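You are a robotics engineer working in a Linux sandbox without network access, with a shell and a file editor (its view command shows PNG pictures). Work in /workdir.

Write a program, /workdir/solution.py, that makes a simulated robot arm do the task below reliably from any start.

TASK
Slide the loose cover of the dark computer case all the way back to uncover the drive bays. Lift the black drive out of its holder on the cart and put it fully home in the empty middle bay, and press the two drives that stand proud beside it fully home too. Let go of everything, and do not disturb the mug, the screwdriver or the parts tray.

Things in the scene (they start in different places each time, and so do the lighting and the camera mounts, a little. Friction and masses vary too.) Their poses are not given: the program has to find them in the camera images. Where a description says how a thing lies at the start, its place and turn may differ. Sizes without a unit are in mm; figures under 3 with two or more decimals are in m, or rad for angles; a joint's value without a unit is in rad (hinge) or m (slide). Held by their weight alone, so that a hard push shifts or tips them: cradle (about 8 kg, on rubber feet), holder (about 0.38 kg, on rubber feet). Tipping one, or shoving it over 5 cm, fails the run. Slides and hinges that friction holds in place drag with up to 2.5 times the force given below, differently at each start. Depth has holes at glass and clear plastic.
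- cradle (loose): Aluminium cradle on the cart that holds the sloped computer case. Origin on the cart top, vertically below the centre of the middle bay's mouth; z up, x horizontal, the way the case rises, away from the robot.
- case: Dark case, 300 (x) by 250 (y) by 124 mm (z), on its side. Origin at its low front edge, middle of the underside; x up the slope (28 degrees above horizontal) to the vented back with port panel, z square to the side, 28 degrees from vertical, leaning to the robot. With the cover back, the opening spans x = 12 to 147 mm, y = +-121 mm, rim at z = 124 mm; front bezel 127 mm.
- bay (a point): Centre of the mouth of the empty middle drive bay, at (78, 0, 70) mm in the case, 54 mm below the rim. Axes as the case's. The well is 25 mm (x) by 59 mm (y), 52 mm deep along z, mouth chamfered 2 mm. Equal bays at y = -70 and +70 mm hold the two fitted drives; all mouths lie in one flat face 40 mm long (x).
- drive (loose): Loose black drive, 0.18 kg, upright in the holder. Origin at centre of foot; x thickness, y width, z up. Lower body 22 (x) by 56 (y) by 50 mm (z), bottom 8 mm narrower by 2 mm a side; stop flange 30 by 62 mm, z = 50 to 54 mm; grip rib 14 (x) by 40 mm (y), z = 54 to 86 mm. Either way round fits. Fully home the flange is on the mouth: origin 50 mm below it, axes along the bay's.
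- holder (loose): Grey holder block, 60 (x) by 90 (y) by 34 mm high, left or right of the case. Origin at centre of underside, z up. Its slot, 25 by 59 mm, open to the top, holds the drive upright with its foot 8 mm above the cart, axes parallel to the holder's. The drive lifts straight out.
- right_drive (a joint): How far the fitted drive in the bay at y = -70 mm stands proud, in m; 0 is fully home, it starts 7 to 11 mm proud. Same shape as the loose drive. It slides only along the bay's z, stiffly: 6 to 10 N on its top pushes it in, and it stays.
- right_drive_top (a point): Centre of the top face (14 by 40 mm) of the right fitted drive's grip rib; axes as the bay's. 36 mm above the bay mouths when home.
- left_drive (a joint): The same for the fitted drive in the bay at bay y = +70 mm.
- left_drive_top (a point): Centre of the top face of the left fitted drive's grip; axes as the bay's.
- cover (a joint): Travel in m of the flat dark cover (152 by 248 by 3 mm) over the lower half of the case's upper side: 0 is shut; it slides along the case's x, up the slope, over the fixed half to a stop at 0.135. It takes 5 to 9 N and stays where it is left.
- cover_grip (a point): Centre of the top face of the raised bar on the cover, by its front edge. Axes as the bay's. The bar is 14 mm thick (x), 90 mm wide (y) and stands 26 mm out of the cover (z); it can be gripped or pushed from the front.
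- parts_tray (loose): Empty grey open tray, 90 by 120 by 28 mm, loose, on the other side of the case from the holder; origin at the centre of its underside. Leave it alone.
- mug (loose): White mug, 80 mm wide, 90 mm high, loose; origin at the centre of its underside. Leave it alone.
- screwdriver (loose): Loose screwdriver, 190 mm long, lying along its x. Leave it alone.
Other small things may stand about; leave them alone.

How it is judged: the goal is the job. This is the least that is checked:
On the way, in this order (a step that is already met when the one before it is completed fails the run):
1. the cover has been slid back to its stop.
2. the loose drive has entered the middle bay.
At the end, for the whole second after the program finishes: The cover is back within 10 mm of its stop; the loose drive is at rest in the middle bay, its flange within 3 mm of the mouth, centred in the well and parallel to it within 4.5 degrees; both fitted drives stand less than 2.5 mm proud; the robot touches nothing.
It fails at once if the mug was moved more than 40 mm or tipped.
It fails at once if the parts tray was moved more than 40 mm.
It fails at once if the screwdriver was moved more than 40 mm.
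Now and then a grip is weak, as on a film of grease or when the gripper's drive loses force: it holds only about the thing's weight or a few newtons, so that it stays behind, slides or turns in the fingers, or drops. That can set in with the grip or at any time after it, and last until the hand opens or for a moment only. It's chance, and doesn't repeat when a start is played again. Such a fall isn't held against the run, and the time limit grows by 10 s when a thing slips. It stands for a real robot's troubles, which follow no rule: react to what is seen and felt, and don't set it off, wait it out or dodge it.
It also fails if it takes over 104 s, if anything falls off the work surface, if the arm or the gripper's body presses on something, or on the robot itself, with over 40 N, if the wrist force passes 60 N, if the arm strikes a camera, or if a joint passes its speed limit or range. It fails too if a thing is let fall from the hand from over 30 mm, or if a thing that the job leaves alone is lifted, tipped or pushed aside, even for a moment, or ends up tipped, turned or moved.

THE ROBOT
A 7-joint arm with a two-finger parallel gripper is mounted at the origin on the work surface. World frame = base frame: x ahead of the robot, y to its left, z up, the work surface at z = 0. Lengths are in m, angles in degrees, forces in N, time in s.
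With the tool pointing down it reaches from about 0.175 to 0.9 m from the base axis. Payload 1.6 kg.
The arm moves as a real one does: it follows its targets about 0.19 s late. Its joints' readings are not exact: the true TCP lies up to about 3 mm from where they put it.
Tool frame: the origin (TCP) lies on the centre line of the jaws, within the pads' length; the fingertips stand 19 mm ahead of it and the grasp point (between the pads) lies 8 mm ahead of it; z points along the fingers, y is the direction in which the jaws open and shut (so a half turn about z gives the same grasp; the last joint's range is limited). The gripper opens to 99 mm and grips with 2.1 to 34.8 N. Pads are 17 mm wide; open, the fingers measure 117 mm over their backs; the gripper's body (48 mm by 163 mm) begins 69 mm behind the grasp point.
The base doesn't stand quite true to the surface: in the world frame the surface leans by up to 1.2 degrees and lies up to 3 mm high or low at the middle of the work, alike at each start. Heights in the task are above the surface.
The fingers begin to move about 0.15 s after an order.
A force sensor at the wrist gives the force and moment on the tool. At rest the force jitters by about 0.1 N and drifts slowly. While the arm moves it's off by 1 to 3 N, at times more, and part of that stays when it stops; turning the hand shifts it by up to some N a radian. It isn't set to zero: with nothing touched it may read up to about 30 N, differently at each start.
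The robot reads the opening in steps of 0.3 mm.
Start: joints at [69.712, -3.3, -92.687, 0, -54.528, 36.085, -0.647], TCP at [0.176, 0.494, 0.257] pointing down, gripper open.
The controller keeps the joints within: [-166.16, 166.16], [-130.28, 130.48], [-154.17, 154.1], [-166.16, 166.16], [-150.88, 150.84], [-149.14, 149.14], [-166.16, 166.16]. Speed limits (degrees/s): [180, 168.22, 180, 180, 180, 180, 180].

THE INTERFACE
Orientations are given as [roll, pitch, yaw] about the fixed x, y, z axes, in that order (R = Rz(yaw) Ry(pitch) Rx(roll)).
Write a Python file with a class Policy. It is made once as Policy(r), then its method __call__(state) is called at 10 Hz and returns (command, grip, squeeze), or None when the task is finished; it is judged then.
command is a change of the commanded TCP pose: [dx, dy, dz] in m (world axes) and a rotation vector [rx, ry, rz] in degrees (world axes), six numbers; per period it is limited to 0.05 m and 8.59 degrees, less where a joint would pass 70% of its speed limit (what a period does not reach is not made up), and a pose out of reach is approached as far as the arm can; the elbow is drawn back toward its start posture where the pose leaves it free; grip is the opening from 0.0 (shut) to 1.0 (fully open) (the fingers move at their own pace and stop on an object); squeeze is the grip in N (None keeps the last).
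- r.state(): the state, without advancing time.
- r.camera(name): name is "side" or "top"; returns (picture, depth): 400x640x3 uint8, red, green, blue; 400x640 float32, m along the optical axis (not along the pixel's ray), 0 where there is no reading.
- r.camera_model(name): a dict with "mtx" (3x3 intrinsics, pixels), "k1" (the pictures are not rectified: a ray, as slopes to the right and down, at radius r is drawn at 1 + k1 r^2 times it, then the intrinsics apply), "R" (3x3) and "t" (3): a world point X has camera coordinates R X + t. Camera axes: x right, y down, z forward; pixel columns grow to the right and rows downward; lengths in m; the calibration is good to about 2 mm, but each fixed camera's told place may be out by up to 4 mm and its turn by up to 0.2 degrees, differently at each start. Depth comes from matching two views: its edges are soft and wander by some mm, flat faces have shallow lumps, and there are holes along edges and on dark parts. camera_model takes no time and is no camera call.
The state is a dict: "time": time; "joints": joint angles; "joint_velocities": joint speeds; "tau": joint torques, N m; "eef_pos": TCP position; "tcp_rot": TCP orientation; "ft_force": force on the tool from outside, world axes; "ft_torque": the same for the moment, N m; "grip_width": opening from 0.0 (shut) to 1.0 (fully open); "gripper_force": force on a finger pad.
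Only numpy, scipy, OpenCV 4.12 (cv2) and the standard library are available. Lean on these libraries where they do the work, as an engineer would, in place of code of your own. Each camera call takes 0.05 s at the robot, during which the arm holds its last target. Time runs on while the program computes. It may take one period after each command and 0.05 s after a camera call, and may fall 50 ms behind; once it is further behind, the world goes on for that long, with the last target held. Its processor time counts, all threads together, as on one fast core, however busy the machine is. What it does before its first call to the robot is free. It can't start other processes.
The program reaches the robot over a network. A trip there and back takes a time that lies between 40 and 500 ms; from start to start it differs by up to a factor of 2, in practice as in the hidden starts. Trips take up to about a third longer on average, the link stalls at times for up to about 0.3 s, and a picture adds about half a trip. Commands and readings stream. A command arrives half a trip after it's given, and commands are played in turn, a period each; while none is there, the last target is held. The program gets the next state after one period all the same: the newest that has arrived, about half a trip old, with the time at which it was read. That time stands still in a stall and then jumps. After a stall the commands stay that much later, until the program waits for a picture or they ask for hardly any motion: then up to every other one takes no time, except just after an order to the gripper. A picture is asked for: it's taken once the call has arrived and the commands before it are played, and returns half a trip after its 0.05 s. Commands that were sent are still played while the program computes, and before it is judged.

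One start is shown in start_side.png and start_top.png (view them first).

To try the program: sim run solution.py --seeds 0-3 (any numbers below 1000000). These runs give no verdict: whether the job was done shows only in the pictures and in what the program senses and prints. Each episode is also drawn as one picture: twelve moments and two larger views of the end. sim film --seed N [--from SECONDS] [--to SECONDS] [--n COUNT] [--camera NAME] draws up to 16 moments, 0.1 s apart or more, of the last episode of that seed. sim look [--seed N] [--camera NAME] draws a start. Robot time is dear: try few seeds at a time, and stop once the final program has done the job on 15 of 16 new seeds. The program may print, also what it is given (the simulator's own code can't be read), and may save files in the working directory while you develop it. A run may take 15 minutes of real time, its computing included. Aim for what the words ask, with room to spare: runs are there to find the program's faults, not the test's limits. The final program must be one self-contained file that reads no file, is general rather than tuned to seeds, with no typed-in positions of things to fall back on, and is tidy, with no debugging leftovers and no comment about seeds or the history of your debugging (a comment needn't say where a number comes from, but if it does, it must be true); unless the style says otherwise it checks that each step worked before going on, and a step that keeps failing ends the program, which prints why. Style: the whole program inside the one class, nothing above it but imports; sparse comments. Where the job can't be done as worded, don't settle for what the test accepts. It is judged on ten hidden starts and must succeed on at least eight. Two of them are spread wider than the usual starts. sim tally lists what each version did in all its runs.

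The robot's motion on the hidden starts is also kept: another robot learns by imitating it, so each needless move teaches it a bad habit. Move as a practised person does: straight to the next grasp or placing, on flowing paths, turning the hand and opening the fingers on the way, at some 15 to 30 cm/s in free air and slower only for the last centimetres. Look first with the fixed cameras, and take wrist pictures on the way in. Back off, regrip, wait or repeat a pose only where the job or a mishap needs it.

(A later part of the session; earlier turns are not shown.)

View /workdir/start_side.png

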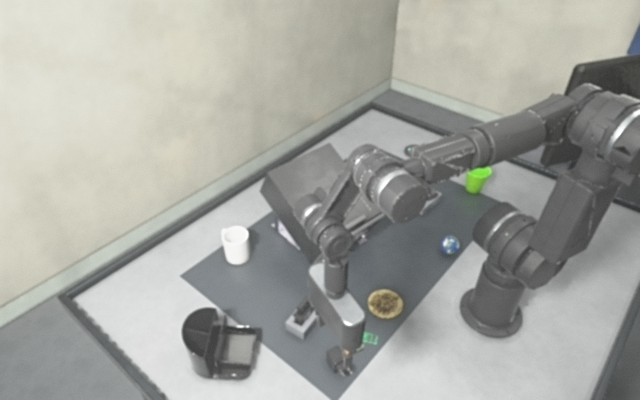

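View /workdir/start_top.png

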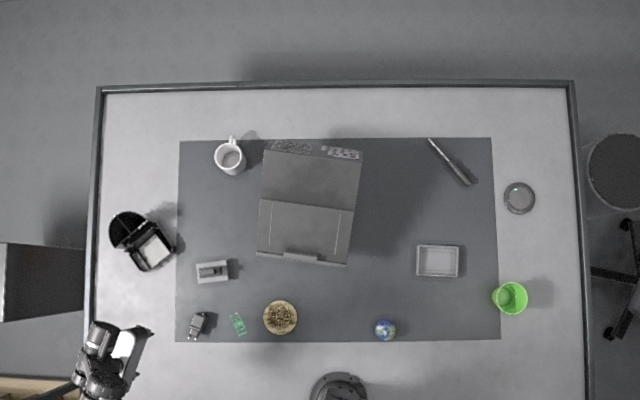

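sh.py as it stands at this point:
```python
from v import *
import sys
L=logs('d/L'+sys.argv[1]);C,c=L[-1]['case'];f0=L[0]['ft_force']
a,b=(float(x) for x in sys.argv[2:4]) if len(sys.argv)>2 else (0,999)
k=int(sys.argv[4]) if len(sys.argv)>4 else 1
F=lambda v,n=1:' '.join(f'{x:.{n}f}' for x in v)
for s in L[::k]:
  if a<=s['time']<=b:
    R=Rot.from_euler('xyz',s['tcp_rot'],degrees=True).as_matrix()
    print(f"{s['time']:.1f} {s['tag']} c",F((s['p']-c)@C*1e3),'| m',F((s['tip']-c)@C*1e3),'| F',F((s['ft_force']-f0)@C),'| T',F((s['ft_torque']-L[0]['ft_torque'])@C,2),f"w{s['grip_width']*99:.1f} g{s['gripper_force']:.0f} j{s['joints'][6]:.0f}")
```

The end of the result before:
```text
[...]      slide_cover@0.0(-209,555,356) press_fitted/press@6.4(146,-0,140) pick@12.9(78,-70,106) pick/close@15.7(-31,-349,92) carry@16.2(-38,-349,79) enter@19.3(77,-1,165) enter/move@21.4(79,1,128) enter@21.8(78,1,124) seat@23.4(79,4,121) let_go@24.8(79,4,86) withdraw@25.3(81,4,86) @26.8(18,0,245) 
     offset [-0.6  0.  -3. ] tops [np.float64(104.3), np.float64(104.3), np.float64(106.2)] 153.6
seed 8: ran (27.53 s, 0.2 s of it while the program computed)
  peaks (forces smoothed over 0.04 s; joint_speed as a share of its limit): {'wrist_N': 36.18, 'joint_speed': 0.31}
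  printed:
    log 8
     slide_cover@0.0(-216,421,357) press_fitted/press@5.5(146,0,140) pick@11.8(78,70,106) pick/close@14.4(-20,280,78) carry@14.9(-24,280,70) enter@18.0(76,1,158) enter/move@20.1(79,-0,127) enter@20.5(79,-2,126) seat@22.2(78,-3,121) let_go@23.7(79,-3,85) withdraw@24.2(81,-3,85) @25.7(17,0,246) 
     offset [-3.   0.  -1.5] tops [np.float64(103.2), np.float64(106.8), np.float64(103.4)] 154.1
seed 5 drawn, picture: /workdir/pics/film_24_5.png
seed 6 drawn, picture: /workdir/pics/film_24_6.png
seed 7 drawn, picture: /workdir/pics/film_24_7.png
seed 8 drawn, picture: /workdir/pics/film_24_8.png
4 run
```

```bash
cd /workdir; python3 sh.py 9 20.4 25.6; echo; python3 sh.py 8 19.5 22.3; echo;  python3 sh.py 7 13.9 16
```

View /workdir/pics/film_24_7.png

```text
20.4 enter c 78.0 0.0 130.1 | m 78.6 0.3 134.5 | F -1.4 -0.4 -1.6 | T -0.02 0.49 -0.04 w13.7 g30 j77
20.5 enter c 78.0 0.0 129.2 | m 78.5 0.3 133.6 | F -1.6 -0.5 -1.4 | T -0.02 0.50 -0.04 w13.7 g30 j77
20.6 enter c 78.0 0.0 128.1 | m 78.3 0.3 132.5 | F -1.5 -0.6 -1.6 | T -0.02 0.50 -0.03 w13.7 g30 j77
20.7 enter c 78.0 0.0 127.2 | m 78.2 0.4 131.6 | F -1.6 -0.4 -1.5 | T -0.03 0.49 -0.03 w13.7 g30 j77
20.8 enter c 78.0 0.0 126.7 | m 78.2 0.3 131.1 | F -1.3 -0.3 -1.4 | T -0.03 0.50 -0.03 w13.7 g30 j77
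20.9 enter c 78.0 0.0 126.3 | m 78.4 0.3 130.7 | F -1.5 -0.3 -1.4 | T -0.01 0.50 -0.02 w13.7 g30 j77
21.0 enter c 78.0 0.0 125.9 | m 78.4 0.3 130.3 | F -1.4 -0.4 -1.3 | T -0.02 0.49 -0.03 w13.7 g30 j77
21.1 enter c 78.0 0.0 124.8 | m 78.4 0.3 129.0 | F -1.7 -0.4 -1.5 | T -0.01 0.50 -0.02 w13.7 g30 j77
21.2 enter c 78.0 0.0 123.7 | m 78.3 0.4 128.1 | F -1.7 1.2 6.0 | T 0.17 0.56 -0.05 w13.7 g30 j77
21.3 enter c 78.0 0.1 123.5 | m 78.4 0.5 127.9 | F -2.4 1.7 9.7 | T 0.18 0.71 -0.05 w13.7 g30 j77
21.4 enter/move c 78.2 0.2 125.9 | m 78.5 0.6 127.7 | F -3.0 2.3 13.5 | T 0.24 0.88 -0.08 w13.7 g30 j77
21.5 enter/move c 78.5 0.5 129.5 | m 78.7 0.6 127.5 | F -3.5 3.2 17.0 | T 0.35 1.01 -0.09 w13.7 g30 j77
21.6 enter/move c 78.6 1.5 130.2 | m 78.9 0.7 127.3 | F -3.7 3.7 20.1 | T 0.39 1.05 -0.10 w13.7 g30 j77
21.7 enter/move c 78.7 3.6 130.2 | m 78.6 0.7 125.1 | F -1.4 1.7 -1.5 | T 0.55 0.46 -0.04 w13.7 g30 j77
21.8 enter c 78.7 3.6 129.1 | m 77.9 0.8 124.0 | F -1.1 1.4 -1.6 | T 0.44 0.47 -0.06 w13.7 g30 j77
21.9 enter c 78.7 3.6 128.0 | m 77.9 0.8 124.3 | F -1.1 1.1 -2.1 | T 0.36 0.46 -0.04 w13.7 g30 j77
22.0 enter c 78.7 3.6 126.9 | m 77.9 0.9 127.2 | F -1.7 0.5 -1.6 | T 0.18 0.51 -0.04 w13.7 g30 j77
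22.1 enter c 78.7 3.6 125.8 | m 78.6 1.0 128.7 | F -1.6 -0.6 -1.4 | T -0.07 0.49 -0.03 w13.7 g30 j77
22.2 enter c 78.7 3.6 125.8 | m 79.6 2.8 130.3 | F -1.7 -0.2 -1.4 | T -0.01 0.50 -0.03 w13.7 g30 j78
22.3 enter c 78.7 3.6 125.6 | m 79.4 3.5 130.0 | F -1.4 -0.4 -1.5 | T -0.02 0.50 -0.03 w13.7 g30 j78
22.4 enter c 78.7 3.6 124.6 | m 79.0 3.9 129.0 | F -1.3 -0.5 -1.5 | T -0.02 0.50 -0.04 w13.7 g30 j78
22.5 enter c 78.7 3.6 123.7 | m 79.2 3.9 128.1 | F -2.1 -0.3 4.7 | T 0.02 0.59 -0.05 w13.7 g30 j78
22.6 enter c 78.7 3.6 122.6 | m 79.0 3.9 126.9 | F -1.4 -0.4 -1.4 | T -0.02 0.52 -0.05 w13.7 g30 j78
22.7 enter c 78.7 3.6 121.9 | m 78.9 3.9 126.3 | F -1.4 -0.2 -1.8 | T -0.02 0.50 -0.03 w13.7 g30 j78
22.8 enter c 78.7 3.6 121.6 | m 79.0 3.9 126.0 | F -1.6 -0.3 -1.7 | T -0.03 0.55 -0.05 w13.7 g30 j78
22.9 enter c 78.7 3.6 120.9 | m 79.0 3.9 125.3 | F -1.7 -0.5 -1.4 | T -0.02 0.57 -0.03 w13.7 g30 j78
23.0 enter c 78.7 3.6 120.1 | m 79.0 3.9 124.5 | F -1.8 -0.5 -1.5 | T -0.02 0.56 -0.04 w13.7 g30 j78
23.1 enter c 78.7 3.6 119.0 | m 79.0 3.9 123.4 | F -1.8 -0.4 -1.3 | T -0.01 0.56 -0.03 w13.7 g30 j78
23.2 enter c 78.7 3.6 118.2 | m 78.9 3.9 122.6 | F -1.6 -0.2 -1.5 | T -0.02 0.54 -0.04 w13.7 g30 j78
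23.3 enter c 78.7 3.6 117.7 | m 79.0 3.9 122.1 | F -1.9 -0.5 -1.8 | T -0.04 0.56 -0.05 w13.7 g30 j78
23.4 seat c 78.7 3.6 114.7 | m 79.0 3.9 121.5 | F -2.1 -0.4 -1.5 | T -0.02 0.58 -0.04 w13.7 g30 j78
23.5 seat c 78.7 3.6 109.7 | m 79.0 3.9 120.6 | F -2.2 -0.2 -1.6 | T -0.02 0.59 -0.04 w13.7 g30 j78
23.6 seat c 78.7 3.6 103.7 | m 79.0 3.9 119.9 | F -1.9 -0.4 -1.6 | T -0.03 0.59 -0.04 w13.7 g30 j78
23.7 seat c 78.7 3.6 97.7 | m 79.1 3.8 118.9 | F -1.7 -0.3 -1.5 | T -0.01 0.51 -0.04 w14.0 g9 j78
23.8 seat c 78.7 3.6 91.8 | m 79.1 3.8 117.8 | F -2.1 -0.3 -1.3 | T -0.03 0.62 -0.06 w14.0 g9 j78
23.9 seat c 78.7 3.6 88.9 | m 79.1 3.8 115.7 | F -2.6 -0.5 -1.4 | T -0.03 0.70 -0.05 w14.0 g9 j78
24.0 seat c 78.7 3.6 87.5 | m 79.1 3.8 111.1 | F -2.6 -0.9 -1.2 | T -0.03 0.68 -0.06 w14.0 g9 j78
24.1 seat c 78.7 3.6 86.6 | m 79.1 3.8 106.6 | F -1.6 -0.6 -1.2 | T -0.02 0.62 -0.04 w14.0 g9 j78
24.2 seat c 78.7 3.6 85.7 | m 79.0 3.9 100.2 | F -1.6 -0.6 -1.3 | T -0.02 0.56 -0.04 w14.0 g9 j78
24.3 seat c 78.7 3.6 84.8 | m 78.9 3.9 94.8 | F -1.3 -0.4 -1.5 | T -0.02 0.48 -0.03 w14.0 g9 j78
24.4 seat c 78.7 3.6 83.9 | m 78.6 3.9 91.2 | F -1.5 -0.6 -1.8 | T -0.06 0.49 -0.04 w14.0 g9 j78
24.5 seat c 78.7 3.6 83.0 | m 78.8 3.9 89.0 | F -1.6 -1.0 -1.7 | T -0.06 0.51 -0.02 w14.0 g9 j78
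24.6 seat c 78.7 3.6 83.0 | m 79.0 3.9 87.8 | F -2.1 -0.8 -1.4 | T -0.10 0.56 -0.05 w14.0 g9 j78
24.7 seat c 78.7 3.6 83.0 | m 79.0 3.9 86.7 | F -2.2 -1.0 -1.2 | T -0.11 0.62 -0.07 w14.0 g9 j78
24.8 let_go c 79.0 3.9 86.2 | m 79.0 3.9 86.2 | F -4.1 -1.1 13.5 | T -0.12 0.96 -0.05 w14.0 g9 j78
24.9 let_go/wait c 79.0 3.9 86.2 | m 79.0 3.9 85.9 | F -5.6 -0.8 18.7 | T -0.08 1.20 -0.06 w14.0 g9 j78
25.0 let_go/wait c 79.0 3.9 86.2 | m 79.0 4.0 85.3 | F -5.4 -0.6 18.2 | T -0.02 1.14 -0.06 w14.0 g9 j78
25.1 let_go/wait c 79.0 3.9 86.2 | m 78.9 4.0 84.9 | F -5.6 -0.6 18.1 | T -0.04 1.15 -0.05 w14.0 g9 j78
25.2 let_go/wait c 79.0 3.9 86.2 | m 79.0 4.0 84.9 | F -5.3 -1.3 11.4 | T -0.15 1.14 -0.06 w14.0 g9 j78
25.3 withdra/move c 79.0 3.9 89.3 | m 80.7 3.9 85.6 | F -0.6 -0.1 0.2 | T -0.03 0.29 -0.04 w28.0 g0 j78
25.4 withdra/move c 79.0 3.9 98.6 | m 81.1 4.1 86.3 | F -0.2 -0.5 0.4 | T -0.01 0.28 -0.04 w35.0 g0 j78
25.5 withdra/move c 79.0 3.9 114.1 | m 80.5 4.3 86.6 | F -0.3 -0.4 0.6 | T -0.02 0.30 -0.03 w36.0 g0 j78

19.6 enter c 78.0 -0.0 125.6 | m 78.5 0.5 130.0 | F -0.9 -0.0 -2.0 | T -0.03 0.51 -0.01 w13.7 g30 j-82
19.7 enter c 78.0 -0.0 124.6 | m 78.4 0.5 129.0 | F -0.8 0.3 -1.6 | T -0.04 0.50 0.01 w13.7 g30 j-82
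19.8 enter c 78.0 -0.0 123.5 | m 78.3 0.4 127.9 | F -0.9 -0.0 -1.9 | T -0.01 0.50 0.01 w13.7 g30 j-82
19.9 enter c 78.0 -0.0 122.9 | m 78.3 0.2 127.3 | F -1.4 -1.3 5.0 | T -0.11 0.60 0.00 w13.7 g30 j-82
20.0 enter c 78.0 -0.0 122.8 | m 78.4 0.1 127.2 | F -2.2 -1.9 9.6 | T -0.12 0.82 0.03 w13.7 g30 j-82
20.1 enter/move c 78.2 -0.1 125.2 | m 78.6 -0.1 126.9 | F -3.3 -2.8 15.9 | T -0.18 1.10 0.07 w13.7 g30 j-82
20.2 enter/move c 78.5 -0.1 128.8 | m 78.8 -0.5 126.6 | F -4.1 -4.7 20.7 | T -0.44 1.33 0.09 w13.7 g30 j-82
20.3 enter/move c 78.4 -1.1 129.4 | m 79.0 -1.1 126.2 | F -4.3 -6.5 23.6 | T -0.79 1.35 0.09 w13.7 g30 j-82
20.4 enter/move c 78.0 -3.1 129.4 | m 79.1 -1.6 125.9 | F -4.5 -7.6 24.7 | T -0.95 1.38 0.10 w13.7 g30 j-82
20.5 enter/wait c 78.0 -3.1 129.4 | m 79.1 -1.6 125.9 | F -4.5 -5.1 19.3 | T -0.54 1.35 0.09 w13.7 g30 j-82
20.5 enter/wait c 78.0 -3.1 129.4 | m 79.1 -1.5 126.1 | F -4.3 -3.2 12.4 | T -0.26 1.31 0.09 w13.7 g30 j-82
20.5 enter/wait c 78.0 -3.1 129.4 | m 79.1 -1.5 126.1 | F -4.3 -3.2 12.4 | T -0.26 1.31 0.09 w13.7 g30 j-82
20.8 enter c 78.0 -3.1 128.3 | m 79.0 -1.1 128.6 | F -1.0 -0.0 -2.2 | T -0.03 0.51 -0.01 w13.7 g30 j-83
20.9 enter c 78.0 -3.1 127.2 | m 78.8 -1.8 129.3 | F -0.7 0.1 -1.9 | T -0.01 0.50 -0.01 w13.7 g30 j-83
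21.0 enter c 78.0 -3.1 126.1 | m 78.6 -2.4 129.5 | F -0.8 -0.1 -1.8 | T 0.01 0.51 0.00 w13.7 g30 j-83
21.1 enter c 78.0 -3.1 125.2 | m 78.4 -2.6 129.6 | F -0.8 0.0 -1.9 | T 0.01 0.51 0.00 w13.7 g30 j-83
21.2 enter c 78.0 -3.1 125.1 | m 78.4 -2.7 129.5 | F -0.9 -0.1 -1.8 | T 0.03 0.51 0.01 w13.7 g30 j-83
21.3 enter c 78.0 -3.1 124.6 | m 78.1 -2.8 129.0 | F -0.7 -0.1 -1.8 | T -0.00 0.50 0.01 w13.7 g30 j-83
21.4 enter c 78.0 -3.1 123.6 | m 78.1 -2.8 128.0 | F -0.8 0.2 -2.0 | T 0.01 0.52 -0.01 w13.7 g30 j-83
21.5 enter c 78.0 -3.1 122.5 | m 78.1 -2.8 126.6 | F -0.9 -0.2 -1.7 | T 0.00 0.51 -0.00 w13.7 g30 j-83
21.6 enter c 78.0 -3.1 121.4 | m 78.0 -2.9 125.8 | F -1.1 -0.8 -2.0 | T -0.16 0.52 -0.00 w13.7 g30 j-83
21.7 enter c 78.0 -3.1 121.0 | m 78.1 -2.9 125.4 | F -1.0 -0.5 -1.8 | T -0.15 0.54 0.01 w13.7 g30 j-83
21.8 enter c 78.0 -3.1 120.6 | m 78.3 -2.8 125.0 | F -1.0 -0.8 -1.8 | T -0.21 0.52 0.00 w13.7 g30 j-83
21.9 enter c 78.0 -3.1 119.7 | m 78.4 -2.8 124.1 | F -0.9 -1.1 -1.4 | T -0.26 0.51 -0.02 w13.7 g30 j-83
22.0 enter c 78.0 -3.1 118.6 | m 78.4 -2.8 123.0 | F -1.0 -1.5 -1.7 | T -0.30 0.50 0.01 w13.7 g30 j-83
22.1 enter c 78.0 -3.2 117.7 | m 78.3 -2.8 122.1 | F -0.8 -1.4 -1.8 | T -0.29 0.50 -0.01 w13.7 g30 j-83
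22.2 seat c 78.0 -3.2 114.7 | m 78.2 -2.8 121.4 | F -1.0 -1.7 -1.5 | T -0.32 0.51 -0.01 w13.7 g30 j-83
22.3 seat c 78.0 -3.2 109.7 | m 78.3 -2.8 120.9 | F -1.0 -1.5 -1.4 | T -0.35 0.51 -0.01 w13.7 g30 j-83

14.0 pick c -62.1 321.2 101.2 | m -29.8 319.9 159.1 | F -0.6 -0.0 -0.4 | T -0.02 0.04 -0.05 w44.7 g0 j-48
14.0 pick c -65.4 321.2 95.0 | m -36.8 320.5 147.5 | F -0.2 -0.4 0.1 | T -0.03 0.01 -0.04 w44.7 g0 j-47
14.2 pick c -67.0 321.2 92.0 | m -46.4 320.6 131.0 | F 0.1 0.2 0.5 | T -0.03 0.03 -0.04 w44.7 g0 j-47
14.3 pick c -67.0 321.2 92.0 | m -50.8 321.0 122.4 | F -0.1 -0.2 0.2 | T -0.04 0.01 -0.04 w44.7 g0 j-47
14.4 pick c -67.0 321.2 92.0 | m -54.6 321.6 114.3 | F -0.2 -0.3 0.5 | T -0.03 0.02 -0.04 w44.7 g0 j-47
14.5 pick/close/wait c -67.0 321.2 92.0 | m -57.8 321.8 107.9 | F 0.1 -0.1 0.2 | T -0.03 0.02 -0.05 w44.7 g0 j-47
15.0 carry c -65.5 321.2 94.9 | m -66.3 321.8 92.8 | F 0.4 -0.4 1.9 | T -0.12 0.11 -0.00 w13.7 g30 j-47
15.1 carry c -61.3 321.2 102.8 | m -66.2 321.8 92.8 | F 1.2 -0.8 3.3 | T -0.18 0.15 0.03 w13.7 g30 j-47
15.2 carry c -56.7 321.2 111.3 | m -66.2 321.8 92.8 | F 1.5 -0.9 4.2 | T -0.20 0.17 0.05 w13.7 g30 j-47
15.3 carry c -52.1 321.2 120.0 | m -66.2 321.8 92.8 | F 2.2 -1.3 6.1 | T -0.27 0.21 0.08 w13.7 g30 j-47
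15.4 carry c -45.5 321.2 132.4 | m -66.2 321.8 92.8 | F 2.0 -1.1 5.4 | T -0.24 0.22 0.07 w13.7 g30 j-47
15.5 carry c -35.8 321.2 150.7 | m -66.2 321.1 94.8 | F -1.3 -0.2 -1.5 | T -0.04 0.03 -0.03 w13.7 g30 j-47
15.6 carry c -23.4 321.2 174.0 | m -63.0 321.0 101.0 | F -0.9 0.2 -1.6 | T -0.03 0.03 -0.05 w13.7 g30 j-47
15.7 carry c -11.1 321.2 197.1 | m -57.5 321.7 109.5 | F -0.7 0.5 -1.1 | T -0.04 0.00 -0.06 w13.7 g30 j-47
15.8 carry c -1.0 319.3 215.3 | m -52.2 321.8 119.1 | F -1.0 -0.5 -1.6 | T -0.05 0.00 -0.03 w13.7 g30 j-47
15.9 carry c 7.9 312.0 228.7 | m -46.8 321.9 130.3 | F -1.8 -0.1 -1.8 | T -0.03 0.04 -0.04 w13.7 g30 j-47
```

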